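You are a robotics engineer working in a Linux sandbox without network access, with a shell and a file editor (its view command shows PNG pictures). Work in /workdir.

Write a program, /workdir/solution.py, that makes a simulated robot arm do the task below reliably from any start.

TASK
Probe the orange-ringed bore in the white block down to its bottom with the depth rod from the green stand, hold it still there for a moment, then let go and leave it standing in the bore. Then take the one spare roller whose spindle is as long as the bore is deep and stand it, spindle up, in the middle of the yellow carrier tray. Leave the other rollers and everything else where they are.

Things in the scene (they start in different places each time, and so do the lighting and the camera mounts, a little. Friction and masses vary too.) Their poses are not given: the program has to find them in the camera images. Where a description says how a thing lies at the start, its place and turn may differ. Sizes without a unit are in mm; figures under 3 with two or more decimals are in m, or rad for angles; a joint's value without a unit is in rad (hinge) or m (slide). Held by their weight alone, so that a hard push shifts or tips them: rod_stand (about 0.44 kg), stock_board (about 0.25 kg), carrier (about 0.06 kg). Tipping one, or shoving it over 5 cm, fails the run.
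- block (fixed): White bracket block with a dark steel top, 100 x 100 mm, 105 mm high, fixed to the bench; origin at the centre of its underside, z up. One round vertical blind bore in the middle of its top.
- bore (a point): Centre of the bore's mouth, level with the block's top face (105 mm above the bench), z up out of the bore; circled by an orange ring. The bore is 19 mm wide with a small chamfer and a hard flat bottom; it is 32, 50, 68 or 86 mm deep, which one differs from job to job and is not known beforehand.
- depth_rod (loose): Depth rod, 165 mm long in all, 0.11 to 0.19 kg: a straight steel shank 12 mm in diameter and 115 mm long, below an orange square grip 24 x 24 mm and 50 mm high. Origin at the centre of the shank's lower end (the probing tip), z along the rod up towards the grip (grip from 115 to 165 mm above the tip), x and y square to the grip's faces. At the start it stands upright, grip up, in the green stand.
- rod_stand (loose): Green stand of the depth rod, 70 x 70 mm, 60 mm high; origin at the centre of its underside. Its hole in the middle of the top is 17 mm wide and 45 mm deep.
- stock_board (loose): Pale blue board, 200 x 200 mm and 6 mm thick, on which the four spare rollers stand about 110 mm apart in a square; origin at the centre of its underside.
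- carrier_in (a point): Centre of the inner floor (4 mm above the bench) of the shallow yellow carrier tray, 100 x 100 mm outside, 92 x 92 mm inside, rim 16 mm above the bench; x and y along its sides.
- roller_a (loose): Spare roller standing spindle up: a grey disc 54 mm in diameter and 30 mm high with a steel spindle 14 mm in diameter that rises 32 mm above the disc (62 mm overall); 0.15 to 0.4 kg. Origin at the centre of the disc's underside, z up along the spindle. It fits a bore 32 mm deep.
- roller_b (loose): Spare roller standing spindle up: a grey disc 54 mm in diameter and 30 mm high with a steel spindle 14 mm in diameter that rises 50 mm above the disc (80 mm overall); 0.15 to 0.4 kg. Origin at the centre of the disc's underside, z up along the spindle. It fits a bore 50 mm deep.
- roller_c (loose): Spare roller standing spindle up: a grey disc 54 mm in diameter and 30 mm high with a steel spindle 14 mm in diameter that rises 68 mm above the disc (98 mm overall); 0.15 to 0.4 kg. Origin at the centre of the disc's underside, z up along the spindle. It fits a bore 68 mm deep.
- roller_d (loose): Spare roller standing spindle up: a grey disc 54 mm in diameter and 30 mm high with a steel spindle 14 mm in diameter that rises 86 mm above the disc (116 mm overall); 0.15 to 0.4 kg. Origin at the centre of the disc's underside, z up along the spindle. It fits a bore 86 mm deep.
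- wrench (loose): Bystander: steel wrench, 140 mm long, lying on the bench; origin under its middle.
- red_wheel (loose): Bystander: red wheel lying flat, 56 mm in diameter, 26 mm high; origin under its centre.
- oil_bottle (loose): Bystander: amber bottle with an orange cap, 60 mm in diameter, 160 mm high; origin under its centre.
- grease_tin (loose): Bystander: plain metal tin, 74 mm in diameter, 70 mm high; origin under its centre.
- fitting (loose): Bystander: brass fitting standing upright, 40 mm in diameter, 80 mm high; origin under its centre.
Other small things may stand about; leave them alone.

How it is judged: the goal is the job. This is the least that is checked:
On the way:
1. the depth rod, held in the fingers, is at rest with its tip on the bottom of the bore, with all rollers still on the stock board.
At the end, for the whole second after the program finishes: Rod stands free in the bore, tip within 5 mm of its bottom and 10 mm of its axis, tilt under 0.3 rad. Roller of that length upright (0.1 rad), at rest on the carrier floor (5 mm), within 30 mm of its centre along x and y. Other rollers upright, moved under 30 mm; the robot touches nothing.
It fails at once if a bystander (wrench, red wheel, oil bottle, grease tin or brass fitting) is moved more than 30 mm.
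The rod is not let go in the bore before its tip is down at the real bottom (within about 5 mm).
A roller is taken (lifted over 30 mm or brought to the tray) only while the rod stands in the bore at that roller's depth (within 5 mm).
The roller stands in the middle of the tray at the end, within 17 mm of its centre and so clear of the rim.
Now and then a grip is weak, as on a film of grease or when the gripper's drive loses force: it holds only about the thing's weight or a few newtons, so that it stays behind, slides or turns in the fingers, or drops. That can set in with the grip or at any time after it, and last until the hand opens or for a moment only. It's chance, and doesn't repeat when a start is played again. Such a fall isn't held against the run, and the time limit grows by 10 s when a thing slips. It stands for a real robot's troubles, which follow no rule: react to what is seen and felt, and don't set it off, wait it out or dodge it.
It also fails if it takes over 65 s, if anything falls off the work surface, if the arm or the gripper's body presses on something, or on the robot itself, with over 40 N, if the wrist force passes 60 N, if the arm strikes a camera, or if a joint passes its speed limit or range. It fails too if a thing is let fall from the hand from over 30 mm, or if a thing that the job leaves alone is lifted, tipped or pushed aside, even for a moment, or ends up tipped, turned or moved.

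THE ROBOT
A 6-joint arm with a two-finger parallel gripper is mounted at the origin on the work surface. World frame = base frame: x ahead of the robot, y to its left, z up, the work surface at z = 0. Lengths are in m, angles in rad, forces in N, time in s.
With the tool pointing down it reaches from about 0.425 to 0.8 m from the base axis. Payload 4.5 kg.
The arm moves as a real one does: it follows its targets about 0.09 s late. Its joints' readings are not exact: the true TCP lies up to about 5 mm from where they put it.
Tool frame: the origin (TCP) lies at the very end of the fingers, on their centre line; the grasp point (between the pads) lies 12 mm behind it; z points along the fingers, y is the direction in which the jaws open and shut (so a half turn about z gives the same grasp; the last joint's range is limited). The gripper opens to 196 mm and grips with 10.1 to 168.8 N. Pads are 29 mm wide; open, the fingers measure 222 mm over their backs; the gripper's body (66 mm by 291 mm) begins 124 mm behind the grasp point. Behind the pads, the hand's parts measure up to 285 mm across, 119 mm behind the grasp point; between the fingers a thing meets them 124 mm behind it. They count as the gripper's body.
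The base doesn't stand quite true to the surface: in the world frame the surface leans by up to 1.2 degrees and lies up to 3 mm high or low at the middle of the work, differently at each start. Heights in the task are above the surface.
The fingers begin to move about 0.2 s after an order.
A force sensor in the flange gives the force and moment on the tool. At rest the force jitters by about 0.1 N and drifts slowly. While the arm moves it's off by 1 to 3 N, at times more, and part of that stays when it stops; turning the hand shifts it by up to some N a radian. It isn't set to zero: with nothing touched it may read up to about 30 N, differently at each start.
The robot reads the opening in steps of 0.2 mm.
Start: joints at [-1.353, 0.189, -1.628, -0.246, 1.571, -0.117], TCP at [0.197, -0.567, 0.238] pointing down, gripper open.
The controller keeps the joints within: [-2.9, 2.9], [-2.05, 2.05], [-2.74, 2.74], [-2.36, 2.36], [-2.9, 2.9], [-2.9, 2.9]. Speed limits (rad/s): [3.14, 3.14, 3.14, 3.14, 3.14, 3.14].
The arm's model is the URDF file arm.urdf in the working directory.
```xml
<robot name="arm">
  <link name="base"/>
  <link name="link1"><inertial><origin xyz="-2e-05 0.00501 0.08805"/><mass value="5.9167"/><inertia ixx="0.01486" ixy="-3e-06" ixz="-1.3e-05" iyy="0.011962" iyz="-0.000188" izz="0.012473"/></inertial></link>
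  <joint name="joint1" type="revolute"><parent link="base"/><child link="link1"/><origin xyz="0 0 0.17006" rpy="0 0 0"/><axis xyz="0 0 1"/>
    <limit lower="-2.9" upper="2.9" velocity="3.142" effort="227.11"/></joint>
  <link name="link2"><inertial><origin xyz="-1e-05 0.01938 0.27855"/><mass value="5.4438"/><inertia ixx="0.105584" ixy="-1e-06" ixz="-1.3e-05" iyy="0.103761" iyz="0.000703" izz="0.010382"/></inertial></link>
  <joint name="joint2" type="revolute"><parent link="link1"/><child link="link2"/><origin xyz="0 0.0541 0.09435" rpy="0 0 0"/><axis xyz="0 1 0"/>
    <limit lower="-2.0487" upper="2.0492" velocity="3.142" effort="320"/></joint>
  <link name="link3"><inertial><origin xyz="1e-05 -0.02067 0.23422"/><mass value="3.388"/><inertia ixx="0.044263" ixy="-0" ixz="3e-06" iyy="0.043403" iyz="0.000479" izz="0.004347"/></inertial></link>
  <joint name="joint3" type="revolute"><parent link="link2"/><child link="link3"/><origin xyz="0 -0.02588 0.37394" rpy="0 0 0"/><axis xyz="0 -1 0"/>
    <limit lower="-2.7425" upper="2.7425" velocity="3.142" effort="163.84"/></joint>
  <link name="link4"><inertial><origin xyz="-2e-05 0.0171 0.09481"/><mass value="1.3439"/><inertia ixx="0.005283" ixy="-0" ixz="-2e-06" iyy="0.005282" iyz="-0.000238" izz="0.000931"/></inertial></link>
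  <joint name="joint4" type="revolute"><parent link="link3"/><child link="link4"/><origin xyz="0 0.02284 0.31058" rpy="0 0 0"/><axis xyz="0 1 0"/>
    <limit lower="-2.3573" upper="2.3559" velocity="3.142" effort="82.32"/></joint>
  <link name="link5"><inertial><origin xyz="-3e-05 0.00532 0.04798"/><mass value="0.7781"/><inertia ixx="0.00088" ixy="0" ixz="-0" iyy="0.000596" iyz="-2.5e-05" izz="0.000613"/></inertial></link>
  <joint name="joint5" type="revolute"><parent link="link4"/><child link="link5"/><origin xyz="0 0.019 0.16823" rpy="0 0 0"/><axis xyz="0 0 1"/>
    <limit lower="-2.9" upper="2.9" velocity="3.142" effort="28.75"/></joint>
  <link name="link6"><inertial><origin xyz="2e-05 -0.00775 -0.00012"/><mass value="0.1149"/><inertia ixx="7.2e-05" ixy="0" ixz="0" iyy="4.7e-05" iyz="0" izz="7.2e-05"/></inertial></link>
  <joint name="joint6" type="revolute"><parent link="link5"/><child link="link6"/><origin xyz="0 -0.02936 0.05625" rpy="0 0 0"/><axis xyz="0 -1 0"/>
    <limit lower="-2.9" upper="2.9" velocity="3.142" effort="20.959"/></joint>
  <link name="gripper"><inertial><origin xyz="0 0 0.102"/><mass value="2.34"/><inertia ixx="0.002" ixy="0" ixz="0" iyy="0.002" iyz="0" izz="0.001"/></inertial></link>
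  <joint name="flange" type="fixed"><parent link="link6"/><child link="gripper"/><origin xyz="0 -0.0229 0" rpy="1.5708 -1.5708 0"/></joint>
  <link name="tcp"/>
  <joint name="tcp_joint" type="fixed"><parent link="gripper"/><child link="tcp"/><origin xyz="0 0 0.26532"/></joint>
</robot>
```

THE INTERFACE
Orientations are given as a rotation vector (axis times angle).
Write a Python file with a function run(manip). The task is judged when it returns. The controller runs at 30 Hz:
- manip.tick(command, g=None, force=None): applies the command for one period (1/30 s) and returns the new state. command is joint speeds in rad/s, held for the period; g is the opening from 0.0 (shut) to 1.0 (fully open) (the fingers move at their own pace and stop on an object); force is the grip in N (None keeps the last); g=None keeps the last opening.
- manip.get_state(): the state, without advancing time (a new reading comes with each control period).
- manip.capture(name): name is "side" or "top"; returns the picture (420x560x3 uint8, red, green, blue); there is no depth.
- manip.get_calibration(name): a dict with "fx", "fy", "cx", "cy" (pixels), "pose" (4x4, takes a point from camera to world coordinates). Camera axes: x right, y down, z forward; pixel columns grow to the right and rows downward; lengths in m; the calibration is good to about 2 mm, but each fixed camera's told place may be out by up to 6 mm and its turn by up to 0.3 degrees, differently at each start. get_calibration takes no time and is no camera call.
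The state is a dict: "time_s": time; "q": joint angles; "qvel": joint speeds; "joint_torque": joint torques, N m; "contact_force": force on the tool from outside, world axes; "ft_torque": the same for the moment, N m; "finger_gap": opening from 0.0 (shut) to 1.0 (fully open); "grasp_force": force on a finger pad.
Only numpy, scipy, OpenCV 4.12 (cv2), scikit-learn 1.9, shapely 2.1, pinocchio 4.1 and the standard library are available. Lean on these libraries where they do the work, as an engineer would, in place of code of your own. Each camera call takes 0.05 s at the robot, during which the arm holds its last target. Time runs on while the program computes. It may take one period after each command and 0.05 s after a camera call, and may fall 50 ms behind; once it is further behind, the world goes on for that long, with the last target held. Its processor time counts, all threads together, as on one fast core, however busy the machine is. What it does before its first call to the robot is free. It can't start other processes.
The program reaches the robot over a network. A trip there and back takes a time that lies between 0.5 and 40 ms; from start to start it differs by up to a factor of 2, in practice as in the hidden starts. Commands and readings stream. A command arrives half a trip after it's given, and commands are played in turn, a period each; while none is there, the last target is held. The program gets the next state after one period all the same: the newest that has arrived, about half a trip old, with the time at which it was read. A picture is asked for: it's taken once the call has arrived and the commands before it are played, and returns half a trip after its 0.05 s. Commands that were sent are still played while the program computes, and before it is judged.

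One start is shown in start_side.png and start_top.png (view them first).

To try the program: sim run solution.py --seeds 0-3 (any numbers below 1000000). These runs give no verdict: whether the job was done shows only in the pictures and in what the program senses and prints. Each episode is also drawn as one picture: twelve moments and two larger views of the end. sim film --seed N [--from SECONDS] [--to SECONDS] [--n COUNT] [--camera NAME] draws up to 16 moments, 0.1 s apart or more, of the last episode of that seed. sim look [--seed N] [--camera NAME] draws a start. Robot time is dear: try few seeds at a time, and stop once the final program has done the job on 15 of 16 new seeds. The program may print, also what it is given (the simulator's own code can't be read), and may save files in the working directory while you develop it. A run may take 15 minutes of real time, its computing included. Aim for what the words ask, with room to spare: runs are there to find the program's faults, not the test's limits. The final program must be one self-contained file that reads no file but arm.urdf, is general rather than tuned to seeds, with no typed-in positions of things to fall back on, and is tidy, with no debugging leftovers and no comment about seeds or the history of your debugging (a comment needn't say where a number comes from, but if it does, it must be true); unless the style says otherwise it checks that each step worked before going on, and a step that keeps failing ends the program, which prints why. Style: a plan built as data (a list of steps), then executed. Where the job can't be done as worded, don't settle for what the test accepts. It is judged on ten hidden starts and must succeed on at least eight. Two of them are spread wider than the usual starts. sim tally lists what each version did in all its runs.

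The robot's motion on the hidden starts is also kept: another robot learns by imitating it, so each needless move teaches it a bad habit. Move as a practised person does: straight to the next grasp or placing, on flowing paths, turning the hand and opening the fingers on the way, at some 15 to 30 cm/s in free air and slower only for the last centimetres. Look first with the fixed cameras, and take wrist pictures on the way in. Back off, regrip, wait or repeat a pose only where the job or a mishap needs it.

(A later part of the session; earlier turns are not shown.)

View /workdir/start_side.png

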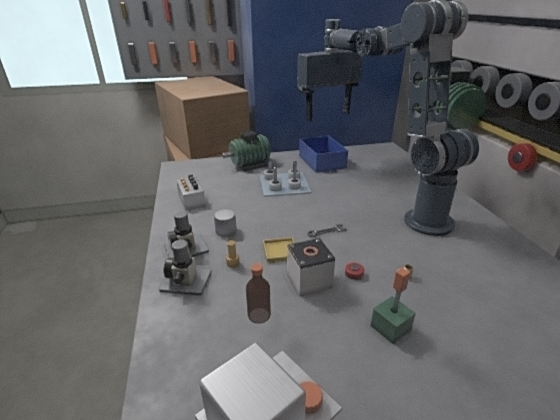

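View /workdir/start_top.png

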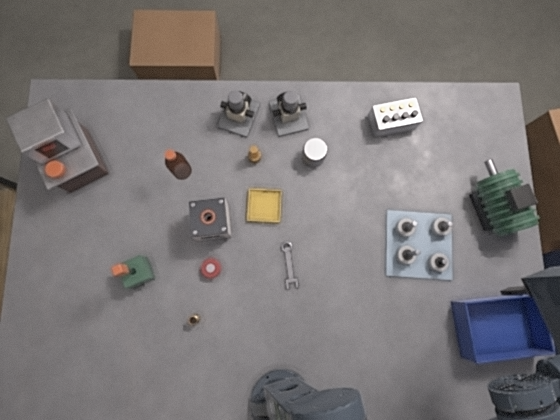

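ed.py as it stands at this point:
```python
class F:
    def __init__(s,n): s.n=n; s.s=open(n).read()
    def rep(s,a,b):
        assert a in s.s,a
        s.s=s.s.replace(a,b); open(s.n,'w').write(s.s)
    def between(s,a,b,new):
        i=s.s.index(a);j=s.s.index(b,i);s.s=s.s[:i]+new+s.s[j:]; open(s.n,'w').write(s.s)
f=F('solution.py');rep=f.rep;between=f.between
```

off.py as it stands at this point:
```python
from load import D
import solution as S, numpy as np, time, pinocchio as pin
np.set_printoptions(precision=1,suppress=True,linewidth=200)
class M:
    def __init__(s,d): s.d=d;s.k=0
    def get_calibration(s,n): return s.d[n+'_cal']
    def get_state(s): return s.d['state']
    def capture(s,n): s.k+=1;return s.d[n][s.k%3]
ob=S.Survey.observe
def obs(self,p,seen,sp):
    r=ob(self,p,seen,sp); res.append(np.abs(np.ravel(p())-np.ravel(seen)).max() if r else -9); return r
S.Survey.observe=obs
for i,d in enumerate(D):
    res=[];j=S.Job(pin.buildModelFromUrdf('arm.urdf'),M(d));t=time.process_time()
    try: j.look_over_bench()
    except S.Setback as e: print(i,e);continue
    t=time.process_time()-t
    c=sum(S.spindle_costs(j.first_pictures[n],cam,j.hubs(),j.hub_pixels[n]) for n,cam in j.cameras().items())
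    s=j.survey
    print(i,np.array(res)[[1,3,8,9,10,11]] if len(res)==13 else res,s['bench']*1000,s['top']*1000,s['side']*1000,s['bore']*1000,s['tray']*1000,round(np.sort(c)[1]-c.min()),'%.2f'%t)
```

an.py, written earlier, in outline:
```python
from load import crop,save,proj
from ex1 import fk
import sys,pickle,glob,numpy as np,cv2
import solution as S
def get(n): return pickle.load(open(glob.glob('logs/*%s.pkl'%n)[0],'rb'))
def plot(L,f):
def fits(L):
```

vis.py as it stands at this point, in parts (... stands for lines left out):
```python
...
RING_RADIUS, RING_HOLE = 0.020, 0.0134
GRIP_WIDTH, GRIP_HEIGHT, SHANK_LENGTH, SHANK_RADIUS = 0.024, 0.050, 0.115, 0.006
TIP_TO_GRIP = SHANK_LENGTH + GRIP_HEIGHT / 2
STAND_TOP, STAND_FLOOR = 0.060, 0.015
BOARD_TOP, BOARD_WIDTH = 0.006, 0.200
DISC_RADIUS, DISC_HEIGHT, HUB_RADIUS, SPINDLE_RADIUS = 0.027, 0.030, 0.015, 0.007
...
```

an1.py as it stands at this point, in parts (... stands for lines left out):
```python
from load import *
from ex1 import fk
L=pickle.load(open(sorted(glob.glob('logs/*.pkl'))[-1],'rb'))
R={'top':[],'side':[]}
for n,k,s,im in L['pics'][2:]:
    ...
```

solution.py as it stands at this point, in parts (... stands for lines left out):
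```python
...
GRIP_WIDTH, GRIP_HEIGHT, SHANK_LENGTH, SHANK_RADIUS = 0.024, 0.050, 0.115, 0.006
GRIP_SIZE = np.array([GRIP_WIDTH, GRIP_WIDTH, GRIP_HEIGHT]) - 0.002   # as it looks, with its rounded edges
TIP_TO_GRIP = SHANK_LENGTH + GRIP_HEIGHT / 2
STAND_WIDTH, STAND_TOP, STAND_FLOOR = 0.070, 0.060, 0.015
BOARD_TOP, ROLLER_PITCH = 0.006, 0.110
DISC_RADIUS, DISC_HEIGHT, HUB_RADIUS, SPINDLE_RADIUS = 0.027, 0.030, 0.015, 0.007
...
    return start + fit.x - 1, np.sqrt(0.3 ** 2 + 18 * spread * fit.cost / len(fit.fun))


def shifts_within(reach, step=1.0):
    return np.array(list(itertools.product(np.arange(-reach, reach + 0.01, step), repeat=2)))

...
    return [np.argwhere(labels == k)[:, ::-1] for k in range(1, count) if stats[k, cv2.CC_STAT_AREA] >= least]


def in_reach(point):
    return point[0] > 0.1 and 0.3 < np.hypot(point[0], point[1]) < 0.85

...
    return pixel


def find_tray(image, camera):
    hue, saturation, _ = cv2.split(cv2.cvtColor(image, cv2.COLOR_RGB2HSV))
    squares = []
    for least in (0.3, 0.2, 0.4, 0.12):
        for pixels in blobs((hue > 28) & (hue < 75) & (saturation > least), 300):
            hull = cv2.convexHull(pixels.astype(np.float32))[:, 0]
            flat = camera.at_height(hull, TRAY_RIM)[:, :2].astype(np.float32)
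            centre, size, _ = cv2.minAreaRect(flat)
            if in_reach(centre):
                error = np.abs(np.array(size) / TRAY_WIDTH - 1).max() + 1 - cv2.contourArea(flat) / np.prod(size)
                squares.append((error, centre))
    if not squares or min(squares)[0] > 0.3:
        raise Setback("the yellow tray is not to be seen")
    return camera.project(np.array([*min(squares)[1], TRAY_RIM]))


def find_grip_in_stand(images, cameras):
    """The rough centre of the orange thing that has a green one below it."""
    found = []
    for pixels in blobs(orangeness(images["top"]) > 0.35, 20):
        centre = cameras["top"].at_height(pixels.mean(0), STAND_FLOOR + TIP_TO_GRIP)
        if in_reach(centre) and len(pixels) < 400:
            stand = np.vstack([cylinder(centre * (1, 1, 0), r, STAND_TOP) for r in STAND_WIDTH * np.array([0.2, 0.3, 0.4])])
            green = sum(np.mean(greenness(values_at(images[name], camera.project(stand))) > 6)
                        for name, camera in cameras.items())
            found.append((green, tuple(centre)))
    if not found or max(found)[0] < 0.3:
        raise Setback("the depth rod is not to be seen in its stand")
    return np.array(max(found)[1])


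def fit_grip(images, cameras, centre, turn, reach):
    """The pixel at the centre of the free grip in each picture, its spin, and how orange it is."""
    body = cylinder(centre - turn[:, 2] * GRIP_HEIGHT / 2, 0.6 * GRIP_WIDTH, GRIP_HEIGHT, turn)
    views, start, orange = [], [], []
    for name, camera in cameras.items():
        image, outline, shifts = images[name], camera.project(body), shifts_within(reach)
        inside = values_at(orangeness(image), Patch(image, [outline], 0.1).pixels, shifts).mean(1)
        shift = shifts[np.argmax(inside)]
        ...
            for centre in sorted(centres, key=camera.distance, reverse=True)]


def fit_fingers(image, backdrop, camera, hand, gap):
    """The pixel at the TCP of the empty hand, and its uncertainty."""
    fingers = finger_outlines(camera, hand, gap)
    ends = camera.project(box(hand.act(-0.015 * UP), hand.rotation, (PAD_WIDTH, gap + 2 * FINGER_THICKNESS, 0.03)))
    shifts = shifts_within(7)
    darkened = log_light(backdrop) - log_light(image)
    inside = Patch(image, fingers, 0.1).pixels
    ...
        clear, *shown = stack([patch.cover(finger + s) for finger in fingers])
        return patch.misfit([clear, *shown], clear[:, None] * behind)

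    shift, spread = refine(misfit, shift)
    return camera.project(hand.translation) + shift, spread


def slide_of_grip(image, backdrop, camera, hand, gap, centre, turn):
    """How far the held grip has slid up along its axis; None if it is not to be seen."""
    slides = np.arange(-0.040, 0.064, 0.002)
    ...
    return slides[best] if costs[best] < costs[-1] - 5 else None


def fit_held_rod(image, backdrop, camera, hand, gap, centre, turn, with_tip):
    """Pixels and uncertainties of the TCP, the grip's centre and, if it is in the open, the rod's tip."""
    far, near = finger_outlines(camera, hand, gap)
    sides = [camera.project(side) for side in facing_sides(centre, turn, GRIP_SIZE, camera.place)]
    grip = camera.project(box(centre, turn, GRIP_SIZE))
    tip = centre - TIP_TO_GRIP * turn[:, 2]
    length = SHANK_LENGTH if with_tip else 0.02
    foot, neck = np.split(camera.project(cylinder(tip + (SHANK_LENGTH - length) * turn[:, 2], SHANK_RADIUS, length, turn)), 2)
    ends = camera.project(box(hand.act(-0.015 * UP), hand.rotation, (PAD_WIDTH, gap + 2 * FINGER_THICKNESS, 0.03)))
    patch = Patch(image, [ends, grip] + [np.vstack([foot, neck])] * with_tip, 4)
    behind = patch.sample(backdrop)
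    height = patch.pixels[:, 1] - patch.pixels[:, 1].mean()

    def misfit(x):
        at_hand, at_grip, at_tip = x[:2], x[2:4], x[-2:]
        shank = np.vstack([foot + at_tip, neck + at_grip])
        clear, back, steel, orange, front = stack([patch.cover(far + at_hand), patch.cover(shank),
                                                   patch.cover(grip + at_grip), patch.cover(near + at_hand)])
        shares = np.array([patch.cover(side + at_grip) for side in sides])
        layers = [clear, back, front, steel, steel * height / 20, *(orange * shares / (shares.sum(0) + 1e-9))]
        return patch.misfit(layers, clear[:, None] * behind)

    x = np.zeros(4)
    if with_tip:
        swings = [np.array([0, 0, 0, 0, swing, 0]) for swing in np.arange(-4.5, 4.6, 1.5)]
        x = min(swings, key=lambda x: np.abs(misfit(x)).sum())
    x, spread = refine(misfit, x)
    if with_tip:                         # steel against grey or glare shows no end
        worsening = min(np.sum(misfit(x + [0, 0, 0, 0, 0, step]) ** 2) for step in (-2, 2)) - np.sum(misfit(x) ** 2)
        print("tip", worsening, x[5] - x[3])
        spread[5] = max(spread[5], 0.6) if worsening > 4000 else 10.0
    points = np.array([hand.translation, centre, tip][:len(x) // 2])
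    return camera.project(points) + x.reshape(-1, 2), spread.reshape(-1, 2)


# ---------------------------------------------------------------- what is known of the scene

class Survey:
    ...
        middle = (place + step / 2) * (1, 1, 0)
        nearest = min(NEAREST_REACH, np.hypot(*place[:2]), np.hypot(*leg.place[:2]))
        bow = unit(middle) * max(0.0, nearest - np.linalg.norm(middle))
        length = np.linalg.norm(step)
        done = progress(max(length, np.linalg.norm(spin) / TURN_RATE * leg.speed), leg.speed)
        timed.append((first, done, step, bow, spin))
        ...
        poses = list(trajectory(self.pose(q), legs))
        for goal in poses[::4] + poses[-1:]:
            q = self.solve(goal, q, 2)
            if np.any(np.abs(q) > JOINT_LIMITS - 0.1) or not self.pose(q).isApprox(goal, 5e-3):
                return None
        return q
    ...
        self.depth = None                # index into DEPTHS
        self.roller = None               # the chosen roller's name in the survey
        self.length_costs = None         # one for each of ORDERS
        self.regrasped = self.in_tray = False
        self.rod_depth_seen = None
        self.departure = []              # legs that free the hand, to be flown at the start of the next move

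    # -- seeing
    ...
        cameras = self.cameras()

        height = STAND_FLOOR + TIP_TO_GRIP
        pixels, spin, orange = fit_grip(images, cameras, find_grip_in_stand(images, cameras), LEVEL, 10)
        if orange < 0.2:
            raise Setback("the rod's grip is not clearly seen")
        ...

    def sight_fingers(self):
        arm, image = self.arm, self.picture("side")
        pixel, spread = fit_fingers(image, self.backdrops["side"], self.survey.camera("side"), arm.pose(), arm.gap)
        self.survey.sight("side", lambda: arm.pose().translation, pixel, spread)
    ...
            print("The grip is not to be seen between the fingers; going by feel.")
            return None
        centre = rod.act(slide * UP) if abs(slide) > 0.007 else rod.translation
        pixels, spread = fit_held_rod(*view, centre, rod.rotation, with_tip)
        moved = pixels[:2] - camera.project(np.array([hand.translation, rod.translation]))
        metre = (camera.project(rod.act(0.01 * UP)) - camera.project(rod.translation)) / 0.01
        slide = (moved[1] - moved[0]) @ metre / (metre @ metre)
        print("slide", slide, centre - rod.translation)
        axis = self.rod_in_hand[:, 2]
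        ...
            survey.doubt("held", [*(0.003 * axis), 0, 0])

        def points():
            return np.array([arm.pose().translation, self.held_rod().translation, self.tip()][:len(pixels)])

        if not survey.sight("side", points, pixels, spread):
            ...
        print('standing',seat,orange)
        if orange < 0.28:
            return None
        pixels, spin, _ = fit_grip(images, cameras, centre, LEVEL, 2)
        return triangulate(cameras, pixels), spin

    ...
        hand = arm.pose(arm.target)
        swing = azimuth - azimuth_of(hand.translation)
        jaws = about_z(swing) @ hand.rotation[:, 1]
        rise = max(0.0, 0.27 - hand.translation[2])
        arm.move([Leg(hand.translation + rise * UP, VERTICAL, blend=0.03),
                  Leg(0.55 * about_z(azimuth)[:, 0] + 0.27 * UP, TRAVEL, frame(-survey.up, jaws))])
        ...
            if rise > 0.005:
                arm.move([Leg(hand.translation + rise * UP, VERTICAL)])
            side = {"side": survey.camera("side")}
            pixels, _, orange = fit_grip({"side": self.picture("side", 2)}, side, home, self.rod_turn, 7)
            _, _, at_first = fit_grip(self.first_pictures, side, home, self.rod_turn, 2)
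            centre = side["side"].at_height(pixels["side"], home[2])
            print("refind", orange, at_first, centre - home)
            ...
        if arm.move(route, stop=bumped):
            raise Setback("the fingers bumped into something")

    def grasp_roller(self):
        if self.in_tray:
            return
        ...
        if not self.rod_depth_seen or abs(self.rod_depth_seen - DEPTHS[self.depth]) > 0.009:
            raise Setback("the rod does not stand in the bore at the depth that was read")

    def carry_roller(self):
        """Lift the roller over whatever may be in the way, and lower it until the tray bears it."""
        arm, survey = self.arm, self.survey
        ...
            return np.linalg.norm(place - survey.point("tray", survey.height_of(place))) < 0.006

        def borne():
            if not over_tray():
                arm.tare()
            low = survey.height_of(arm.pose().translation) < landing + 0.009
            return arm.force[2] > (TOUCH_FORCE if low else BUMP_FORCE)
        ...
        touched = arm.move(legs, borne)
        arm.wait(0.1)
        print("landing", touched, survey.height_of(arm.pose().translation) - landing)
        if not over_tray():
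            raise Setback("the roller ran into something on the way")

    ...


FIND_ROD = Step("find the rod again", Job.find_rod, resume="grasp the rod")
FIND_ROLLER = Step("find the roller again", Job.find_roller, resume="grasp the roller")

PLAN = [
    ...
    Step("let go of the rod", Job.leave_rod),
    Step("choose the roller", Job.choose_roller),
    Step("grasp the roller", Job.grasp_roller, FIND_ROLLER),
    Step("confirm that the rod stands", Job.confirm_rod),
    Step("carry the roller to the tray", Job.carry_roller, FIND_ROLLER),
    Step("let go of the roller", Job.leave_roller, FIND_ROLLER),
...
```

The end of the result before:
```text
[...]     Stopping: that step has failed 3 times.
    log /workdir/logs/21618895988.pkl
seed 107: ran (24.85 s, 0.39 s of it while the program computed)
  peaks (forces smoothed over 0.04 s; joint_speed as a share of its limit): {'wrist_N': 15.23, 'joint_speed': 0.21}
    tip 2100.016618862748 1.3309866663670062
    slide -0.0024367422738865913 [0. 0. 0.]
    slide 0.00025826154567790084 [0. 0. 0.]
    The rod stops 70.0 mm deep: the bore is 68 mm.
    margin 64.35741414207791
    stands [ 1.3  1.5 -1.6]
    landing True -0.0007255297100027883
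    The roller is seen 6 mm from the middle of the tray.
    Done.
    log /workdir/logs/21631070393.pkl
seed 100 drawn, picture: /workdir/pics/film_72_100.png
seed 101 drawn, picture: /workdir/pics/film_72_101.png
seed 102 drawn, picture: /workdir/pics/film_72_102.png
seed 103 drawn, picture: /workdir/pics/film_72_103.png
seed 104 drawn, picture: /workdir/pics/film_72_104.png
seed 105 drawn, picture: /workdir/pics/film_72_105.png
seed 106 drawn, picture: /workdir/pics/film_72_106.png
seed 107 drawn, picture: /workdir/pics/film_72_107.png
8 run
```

```bash
cd /workdir; python an.py 21606572562; cp /tmp/p.png /tmp/p7.png; python an.py 21618895988 21599373630 21618175768;  grep -A22 'seed 106: ran' /tmp/out1 | grep sight
```

View /tmp/f.png

View /tmp/p.png

View /tmp/p7.png

```text
          sight True [ 0.5 -1.5] sd [0.3 0.3] post [ 0.  -0.1]
          sight True [-0.7 -0.2 -1.7 -0.8 -1.8 -0. ] sd [0.3 0.4 0.3 0.4 0.4 0.6] post [ 0.2  0.1 -0.4 -0.2 -0.   0.2]
          sight False [-0.1  4.5  0.   4.5] sd [0.3 0.5 0.3 0.3] post [-0.1  4.5  0.   4.5]
          sight False [-0.1  4.5  0.   4.5] sd [0.3 0.5 0.3 0.3] post [-0.1  4.5  0.   4.5]
```

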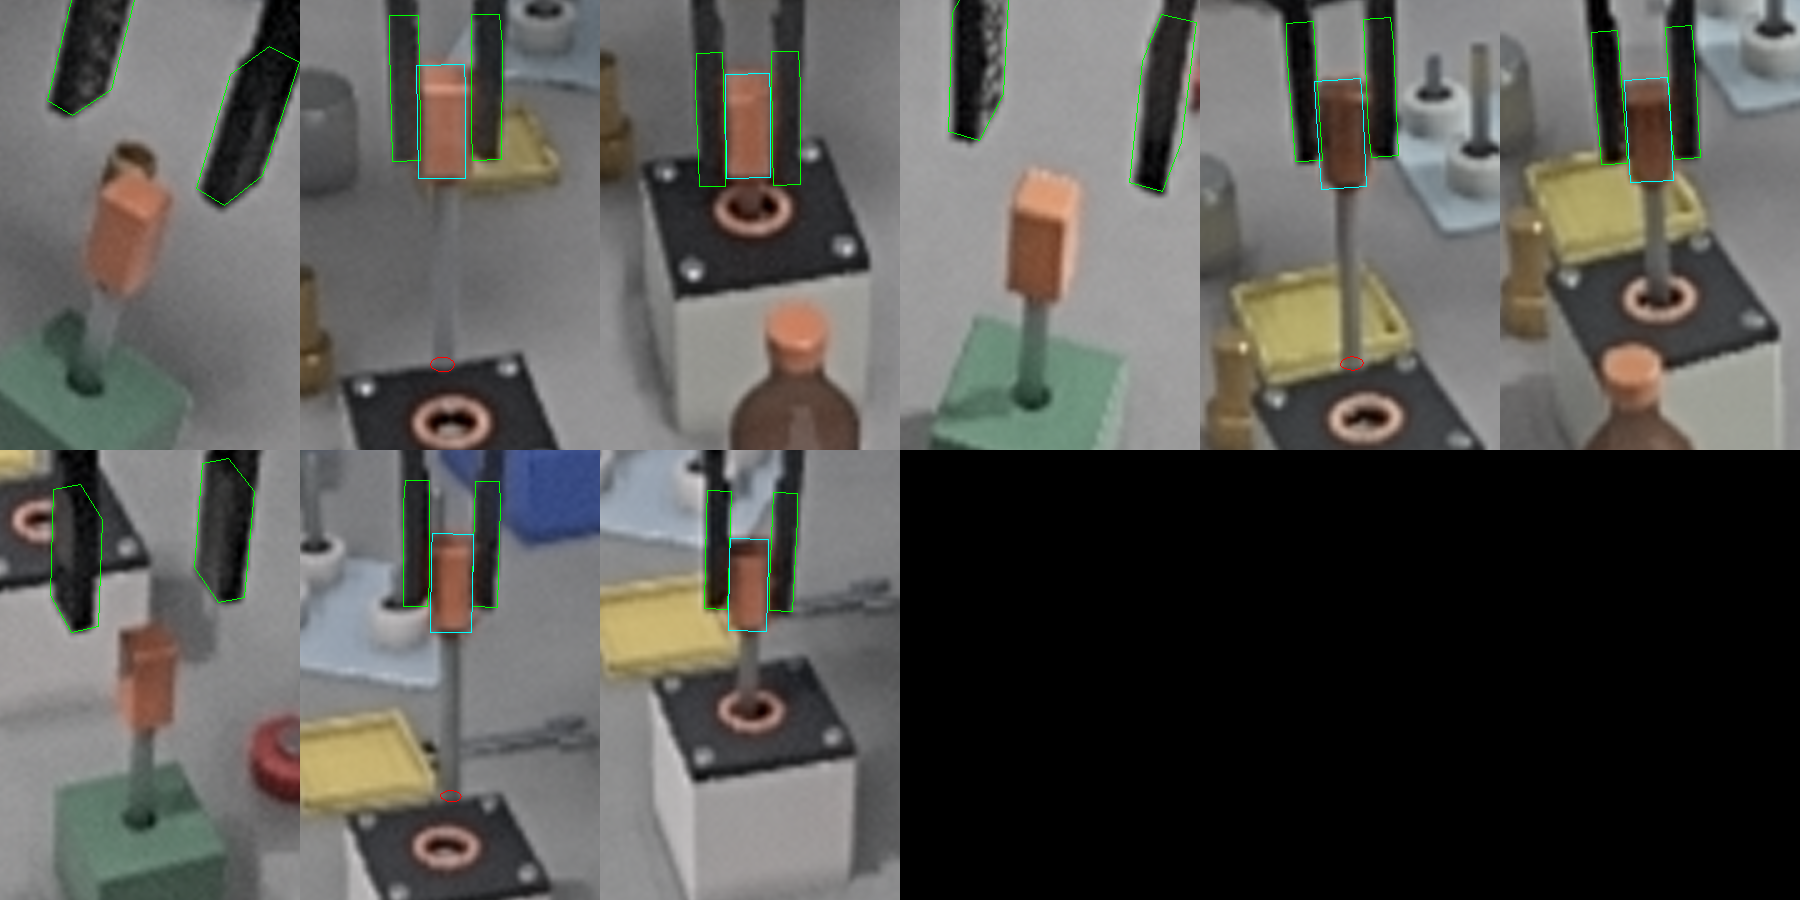

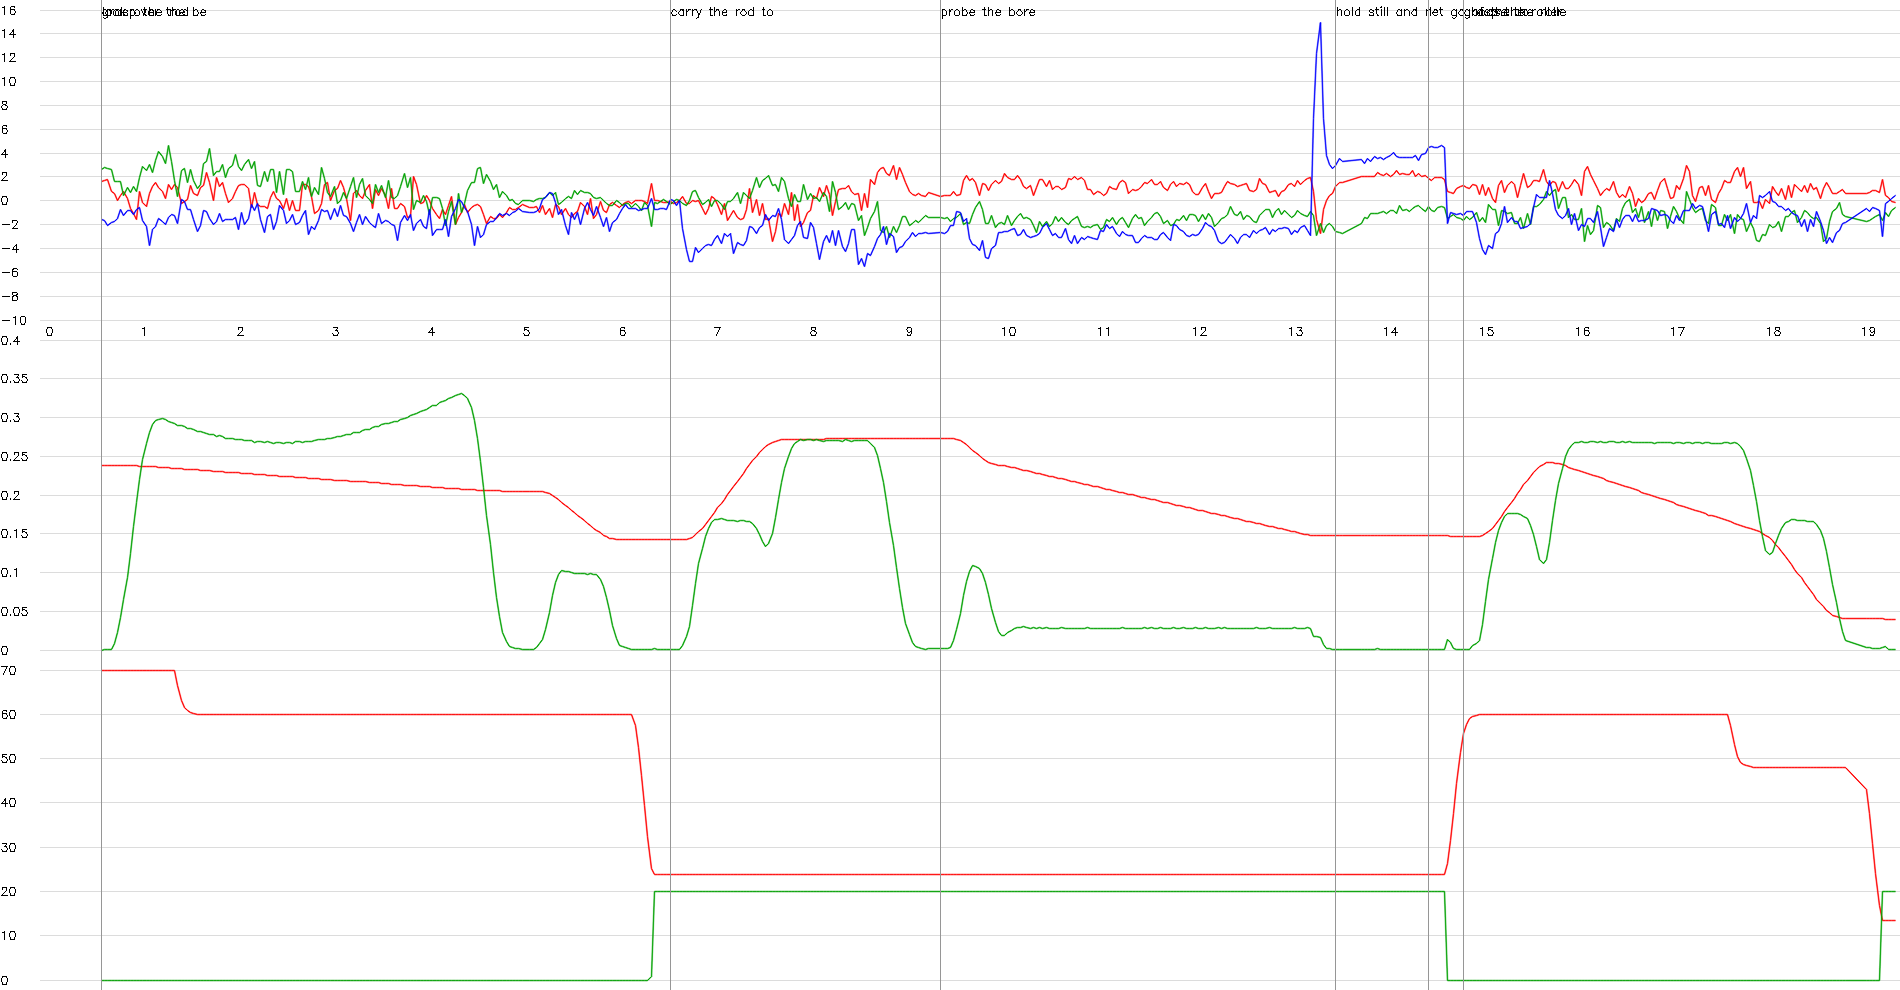

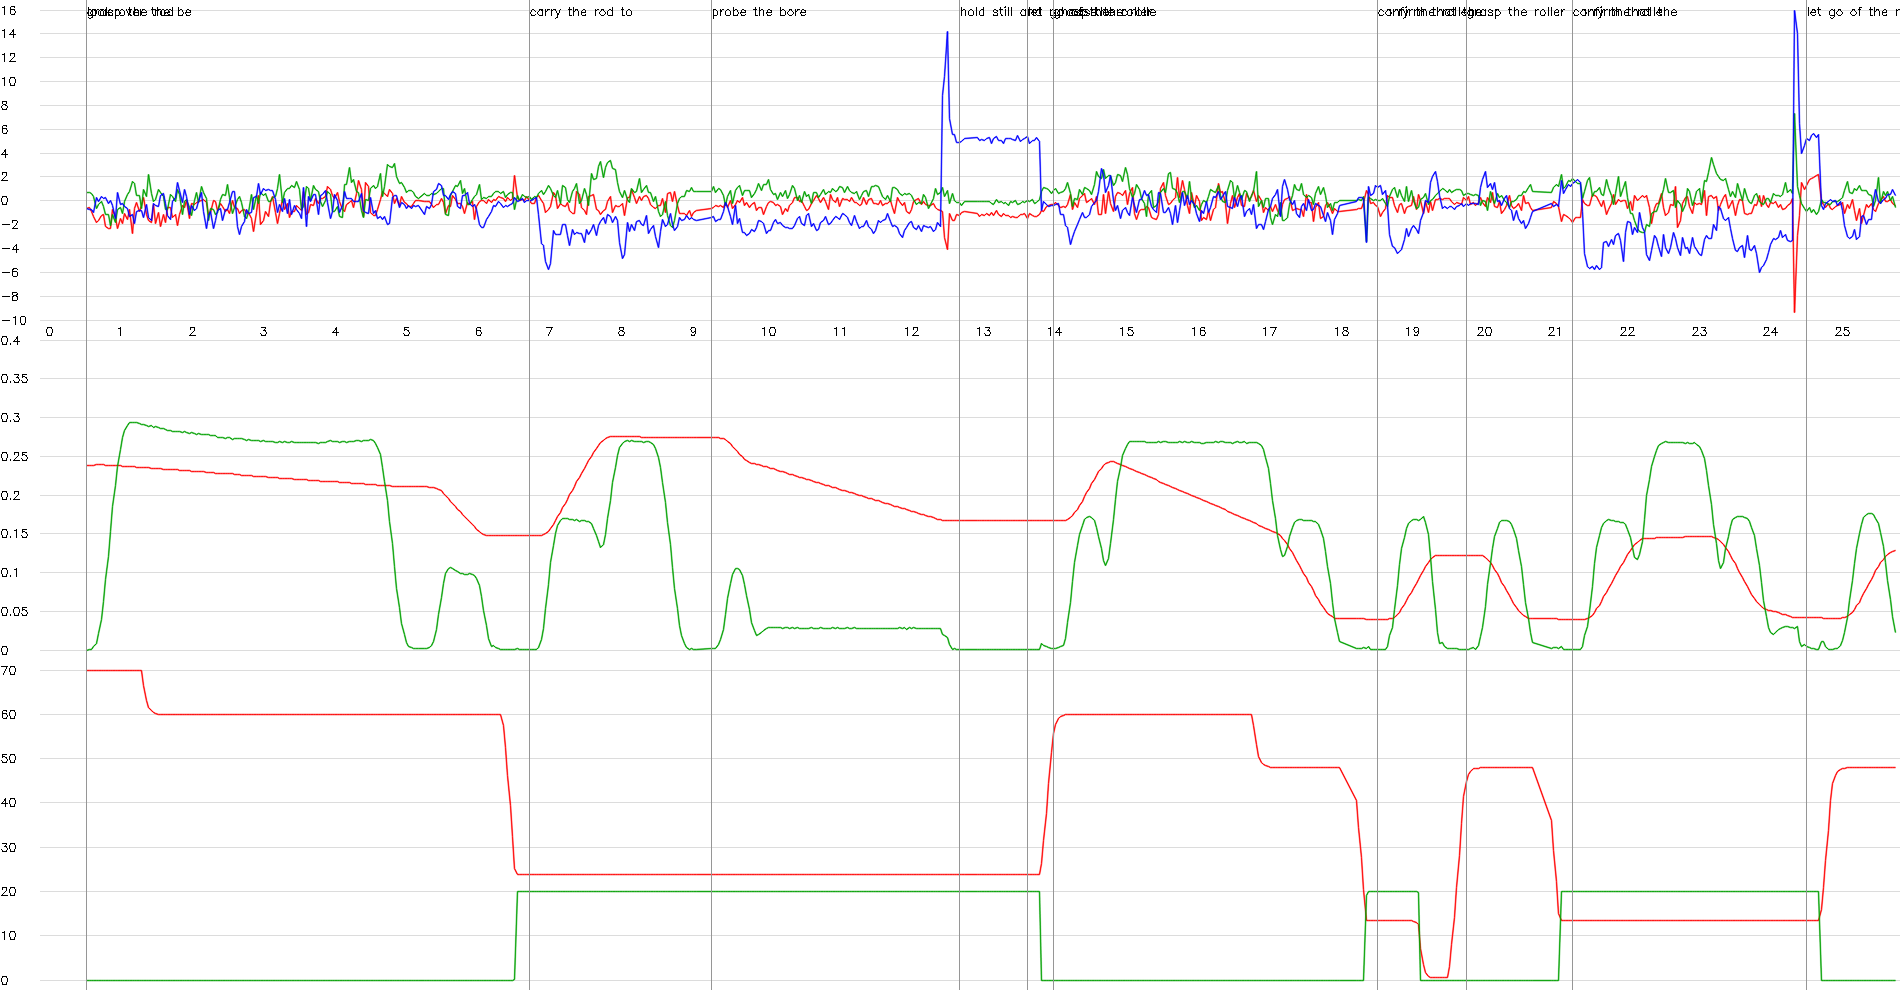

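```bash
cd /workdir; python - <<'E'
from ed import *
rep('''def shifts_within(''','''def firmness(misfit, x, k):
    """By how much the squared misfit grows, at least, when one unknown is two pixels out."""
    return min(np.sum(misfit(x + step * np.eye(len(x))[k]) ** 2) for step in (-2, 2)) - np.sum(misfit(x) ** 2)


def shifts_within(''')
rep('''    shift, spread = refine(misfit, shift)
    return camera.project(hand.translation) + shift, spread''','''    shift, spread = refine(misfit, shift)
    print("fingers", firmness(misfit, shift, 1))
    if firmness(misfit, shift, 1) < 15000:   # the fingertips do not show against something dark
        spread[1] = UNSEEN
    return camera.project(hand.translation) + shift, spread''')
between("def fit_held_rod","# ---------------------------------------------------------------- what",'''def fit_held_rod(image, backdrop, camera, hand, gap, centre, turn, with_tip):
    """Pixels and uncertainties of the grip's centre and, for a rod in the open, of its tip and the TCP."""
    far, near = finger_outlines(camera, hand, gap)
    sides = [camera.project(side) for side in facing_sides(centre, turn, GRIP_SIZE, camera.place)]
    grip = camera.project(box(centre, turn, GRIP_SIZE))
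    length = SHANK_LENGTH if with_tip else 0.02
    neck, foot = np.split(camera.project(cylinder(centre - GRIP_HEIGHT / 2 * turn[:, 2], SHANK_RADIUS, -length, turn)), 2)
    outlines = [fingertip_outline(camera, hand, gap), grip]
    patch = Patch(image, outlines + [np.vstack([neck, foot])] if with_tip else outlines, 4)
    behind = patch.sample(backdrop)
    height = (patch.pixels[:, 1] - patch.pixels[:, 1].mean()) / 20

    def misfit(x):
        at_grip, at_tip, at_hand = x.reshape(3, 2) if with_tip else (x, x, 0.0)
        shank = np.vstack([neck + at_grip, foot + at_tip])
        clear, back, steel, orange, front = stack([patch.cover(far + at_hand), patch.cover(shank),
                                                   patch.cover(grip + at_grip), patch.cover(near + at_hand)])
        shares = np.array([patch.cover(side + at_grip) for side in sides])
        layers = [clear, back, front, steel, steel * height, *(orange * shares / (shares.sum(0) + 1e-9))]
        return patch.misfit(layers, clear[:, None] * behind)

    if not with_tip:
        x, spread = refine(misfit, np.zeros(2))
        return camera.project(centre[None]) + x, spread[None]
    swings = [np.array([0, 0, swing, 0, 0, 0]) for swing in np.arange(-4.5, 4.6, 1.5)]
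    x, spread = refine(misfit, min(swings, key=lambda x: np.abs(misfit(x)).sum()))
    print("firm", [round(firmness(misfit, x, k)) for k in (2, 3, 5)], x)
    for k, least, best in ((2, 4000, 0.3), (3, 5000, 0.6), (5, 15000, 0.3)):   # edges that may lack contrast
        spread[k] = max(spread[k], best) if firmness(misfit, x, k) > least else UNSEEN
    points = np.array([centre, centre - TIP_TO_GRIP * turn[:, 2], hand.translation])
    return camera.project(points) + x.reshape(3, 2), spread.reshape(3, 2)


''')
rep('''    ends = camera.project(box(hand.act(-0.015 * UP), hand.rotation, (PAD_WIDTH, gap + 2 * FINGER_THICKNESS, 0.03)))
''','''    ends = fingertip_outline(camera, hand, gap)
''')
rep('''def fit_fingers(''','''def fingertip_outline(camera, hand, gap):
    return camera.project(box(hand.act(-0.015 * UP), hand.rotation, (PAD_WIDTH, gap + 2 * FINGER_THICKNESS, 0.03)))


def fit_fingers(''')
rep("CENTRED =","UNSEEN = 10.0                            # the uncertainty, in pixels, of an edge that does not show\nCENTRED =")
rep('''        moved = pixels[:2] - camera.project(np.array([hand.translation, rod.translation]))
''','')
rep("(moved[1] - moved[0]) @ metre","(pixels[0] - camera.project(rod.translation)) @ metre")
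rep("[arm.pose().translation, self.held_rod().translation, self.tip()][:len(pixels)]","[self.held_rod().translation, self.tip(), arm.pose().translation][:len(pixels)]")

between("def find_tray","def fit_grip",'''def find_tray(image, camera):
    hue, saturation, _ = cv2.split(cv2.cvtColor(image, cv2.COLOR_RGB2HSV))
    squares = []
    for least in (0.12, 0.2, 0.3, 0.4):
        mask = ((hue > 28) & (hue < 75) & (saturation > least)).astype(np.uint8)
        for operation, size in ((cv2.MORPH_CLOSE, 3), (cv2.MORPH_OPEN, 19)):   # opening cuts off brass next to it
            mask = cv2.morphologyEx(mask, operation, cv2.getStructuringElement(cv2.MORPH_ELLIPSE, (size, size)))
        for contour in cv2.findContours(mask, cv2.RETR_EXTERNAL, cv2.CHAIN_APPROX_SIMPLE)[0]:
            flat = camera.at_height(contour[:, 0], TRAY_RIM)[:, :2].astype(np.float32)
            centre, size, _ = cv2.minAreaRect(flat)
            if in_reach(centre) and min(size) > 0:
                error = np.abs(np.array(size) / TRAY_WIDTH - 1).max() + 1 - cv2.contourArea(flat) / np.prod(size)
                squares.append((error, centre))
    if not squares or min(squares)[0] > 0.4:
        raise Setback("the yellow tray is not to be seen")
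    return camera.project(np.array([*min(squares)[1], TRAY_RIM]))


def find_grip_in_stand(images, cameras):
    """The rough centre of the grip: a place with orange above it in both pictures and green below."""
    height = STAND_FLOOR + TIP_TO_GRIP
    orange = {name: cv2.blur(orangeness(image), (7, 7)) for name, image in images.items()}
    plan = PlanView(orange["top"], cameras["top"], height)
    from_side = PlanView(cv2.dilate(orange["side"], np.ones((13, 13))), cameras["side"], height)
    green = sum(PlanView(cv2.blur(np.float32(greenness(images[name]) > 6), (21, 21)), camera, STAND_TOP / 2).values
                for name, camera in cameras.items())
    (score, centre), = plan.peaks(plan.values * from_side.values * green, 1)
    if score < 0.1:
        raise Setback("the depth rod is not to be seen in its stand")
    return centre


''')
between("def blobs","def in_reach","")
rep("image, outline, shifts = images[name], camera.project(body), shifts_within(reach)","image, outline, shifts = images[name], camera.project(body), shifts_within(reach[name])")
rep("LEVEL, 10)",'LEVEL, {"top": 3, "side": 10})')
rep("fit_grip(images, cameras, centre, LEVEL, 2)",'fit_grip(images, cameras, centre, LEVEL, {"top": 2, "side": 2})')
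rep("self.rod_turn, 7)",'self.rod_turn, {"side": 7})');rep("self.rod_turn, 2)",'self.rod_turn, {"side": 2})')
rep("STAND_WIDTH, STAND_TOP, STAND_FLOOR = 0.070, 0.060, 0.015","STAND_TOP, STAND_FLOOR = 0.060, 0.015")
rep("length = np.linalg.norm(step)","length = np.hypot(np.linalg.norm(step), 3 * np.linalg.norm(bow))")
rep("JOINT_LIMITS - 0.1)","JOINT_LIMITS - 0.06)")

between("    def grasp_roller","    def carry_roller",'''    def depth_of_free_rod(self, images):
        found = self.rod_in_bore(images)
        print("stands", found and (found[0] - self.survey.point("bore", BLOCK_TOP + TIP_TO_GRIP - DEPTHS[self.depth])) * 1000)
        return found and BLOCK_TOP + TIP_TO_GRIP - self.survey.height_of(found[0])

    def grasp_roller(self):
        """While the fingers close, both cameras see whether the rod still stands at the depth that was read."""
        if self.in_tray:
            return
        self.approach_roller([Leg(self.survey.point(self.roller, BOARD_TOP + ROLLER_HOLD), VERTICAL)], ROLLER_OPENING)
        self.arm.close()
        if not self.depth_confirmed:
            seen = self.depth_of_free_rod({name: self.picture(name) for name in ("top", "side")})
            self.depth_confirmed = seen is not None and abs(seen - DEPTHS[self.depth]) < 0.008
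        self.arm.grasp(2 * SPINDLE_RADIUS)

    def confirm_depth(self):
        if not self.depth_confirmed:
            self.arm.release(ROLLER_OPENING)
            raise Setback("the rod is not seen to stand at the depth that was read")

    def reread_depth(self):
        """Read the depth from the standing rod, with the arm out of both cameras' way."""
        seen = self.depth_of_free_rod(self.step_aside(azimuth_of(self.survey[self.roller]) - 0.3))
        if seen is None or np.abs(DEPTHS - seen).min() > 0.007:
            raise Setback("the rod does not stand on the bottom of the bore")
        self.depth, self.depth_confirmed = np.argmin(np.abs(DEPTHS - seen)), True

''')
rep("        self.regrasped = self.in_tray = False\n        self.rod_depth_seen = None\n","        self.depth_confirmed = self.regrasped = self.in_tray = False\n")
rep('Step("confirm that the rod stands", Job.confirm_rod),','Step("confirm the depth", Job.confirm_depth, REREAD_DEPTH),')
rep('FIND_ROLLER = Step','REREAD_DEPTH = Step("read the depth again", Job.reread_depth, resume="choose the roller")\nFIND_ROLLER = Step')
rep("rise = max(0.0, 0.27 - hand.translation[2])","rise = max(0.0, 0.27 - hand.translation[2])")
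rep('''        if not over_tray():
            raise Setback("the roller ran''','''        if not over_tray() or survey.height_of(arm.pose().translation) > landing + DEPTHS[self.depth]:
            raise Setback("the roller ran''')
E
OMP_NUM_THREADS=1 python off.py > /tmp/o2; cut -c1-60 /tmp/o2| grep -v '^[0-9]* \[0\.'; python - <<'E'
import re,numpy as np
def rd(f): return {l.split()[0]:np.array(re.findall(r'\[([^\]]*)\]',l)[-1].split(),float) for l in open(f) if l[0].isdigit() and '[' in l}
a,b=rd('/tmp/o'),rd('/tmp/o2');print(np.round([np.linalg.norm(a[k]-b[k]) for k in a if k in b],1))
E
cat > t10.py <<'E'
from an import *
import os
np.set_printoptions(precision=1,suppress=True,linewidth=200)
for f in sorted(glob.glob('logs/*.pkl'),key=os.path.getmtime)[6:]:
    print(f)
    for n in pickle.load(open(f,'rb'))['notes']:
        if n[0]=='fit_fingers': S.fit_fingers(*n[1])
        if n[0]=='fit_held_rod':
            r=S.fit_held_rod(*n[1],**n[2])
            if len(r[0])==1: print('in',r[0][0]-n[1][2].project(n[1][5]))
E
python t10.py | tr '\n' ' ' | sed 's/logs/\nlogs/g' | sed 's/\(fingers [0-9]*\)\.[0-9]*/\1/g' | cut -c1-190
```

```text
[0.1 1.  2.9 1.4 0.3 0.4 0.8 0.8 0.2 1.8 1.7 1.  0.2 2.6 0.3 1.6 0.9 4.3
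 2.7 4.2 1.  2.9 0.3 1.5 0.8 0.5 0.8 3.8 2.9 0.9 3.9 1.1 1.4 0.3 1.2 0.5
 0.9 0.5]

logs/21186445553.pkl fingers 910420 firm [666805, 6526, 490179] [-0.6  0.3 -1.1  0.4 -0.3 -0.1] in [-0.1 -0. ] in [-0.2  0. ] 
logs/21189557711.pkl fingers 40347 firm [291521, 10218, 177071] [-0.7 -0.  -0.5 -0.6 -0.4 -0.2] in [-0.1  0.4] 
logs/21189783662.pkl fingers 639936 firm [358504, 36361, 860508] [ 0.  -0.4  0.1  0.1  0.2 -0.7] in [-0.3  0.9] 
logs/21197782254.pkl fingers 385461 firm [359350, 9636, 435445] [-0.4 -0.1 -0.3 -0.7 -0.6 -0.1] in [0.  0.4] 
logs/21210333707.pkl fingers 855841 firm [305114, 3187, 587856] [-0.   0.  -0.   4.  -0.2  0.1] in [-0.1 -0.3] 
logs/21212036234.pkl fingers 359642 firm [143619, 10673, 287510] [-0.1  1.3  2.1  0.8 -0.3  0.4] in [-0.3 -0.1] in [-0.3  0.1] 
logs/21318563222.pkl fingers 796799 
logs/21332738937.pkl fingers 376943 fingers 94327 fingers 92509 fingers 175001 
logs/21333075407.pkl fingers 680448 fingers 471528 firm [154993, 7034, 104601] [-0.1 -0.2  0.3 -0.  -0.1  0.1] in [-0.1  0.1] 
logs/21341882519.pkl fingers 314907 fingers 113880 firm [295448, 2904, 460810] [-0.9  1.4 -1.2  0.1 -0.9 -0.3] in [ 0.1 -1.7] in [ 0.2 -1. ] in [ 0.  -1.4] in [ 0.  -1.1] in [ 0.2 -1. ] 
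logs/21346668590.pkl fingers 1061400 fingers 452849 fingers 414937 fingers 406101 
logs/21357064433.pkl fingers 963243 fingers 1439543 fingers 1354690 fingers 1281065 
logs/21453299816.pkl fingers 836769 firm [580370, 44346, 466214] [-0.9 -0.  -1.4 -0.1 -0.9 -0.6] in [-0.1  0.1] 
logs/21453440410.pkl fingers 593548 firm [354435, -9661, 488205] [-0.3  0.7 -0.7  1.7 -0.2  0.1] in [-0.2 -0.6] 
logs/21467173288.pkl fingers 446161 firm [273982, 9988, 330775] [-0.4 -0.5 -0.7  0.6 -0.2 -0.5] in [-0.   0.7] 
logs/21470921843.pkl fingers 1575152 firm [371256, 26493, 158663] [-0.5  0.3 -0.7  0.1 -0.5  0.5] in [-0.3 -0.6] 
logs/21479817304.pkl fingers 668342 firm [232392, 6470, 653149] [-0.6  0.4 -0.9 -0.1 -0.5 -0.5] in [-0.  -0.2] 
logs/21497231026.pkl fingers 1106785 firm [273295, 6108, 381665] [-0.5  0.8 -1.8  0.1 -0.3  0.3] in [0.3 0.3] 
logs/21590297057.pkl fingers 807168 firm [317733, 18931, 455623] [-0.2  0.3 -0.1  0.  -0.3 -0.4] in [-0.2 -0. ] 
logs/21593483258.pkl fingers 745602 firm [267372, 9687, 235570] [-0.3 -0.  -1.1 -0.6 -0.2  0.3] in [-0.   0.2] 
logs/21599373630.pkl fingers 314254 firm [431210, 30053, 336610] [-1.6  1.6 -2.   0.7 -0.8 -0.1] in [ 0.3 -0.4] 
logs/21606572562.pkl fingers 486398 firm [503701, -685, 356866] [-0.4  0.2 -0.7  2.8 -0.4 -0.3] in [-0.1  0.1] 
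logs/21615016133.pkl fingers 897970 firm [541965, 54661, 534546] [-0.8 -0.2 -0.3 -0.6 -0.6 -0.6] in [ 0.  -0.1] 
logs/21618175768.pkl fingers 662748 firm [94647, 22845, 252182] [ 0.3  1.1  0.9  0.4  0.1 -0.1] in [-0.2  0.4] 
logs/21618895988.pkl fingers 918789 firm [17444, 27341, 157223] [-1.7 -0.8 -1.8 -0.  -0.7 -0.2] in [ 0.  -0.1] 
logs/21631070393.pkl fingers 628058 firm [281024, 2100, 722191] [-0.2 -0.2 -0.3  1.1 -0.3 -1.1] in [ 0.5 -0.2]
```

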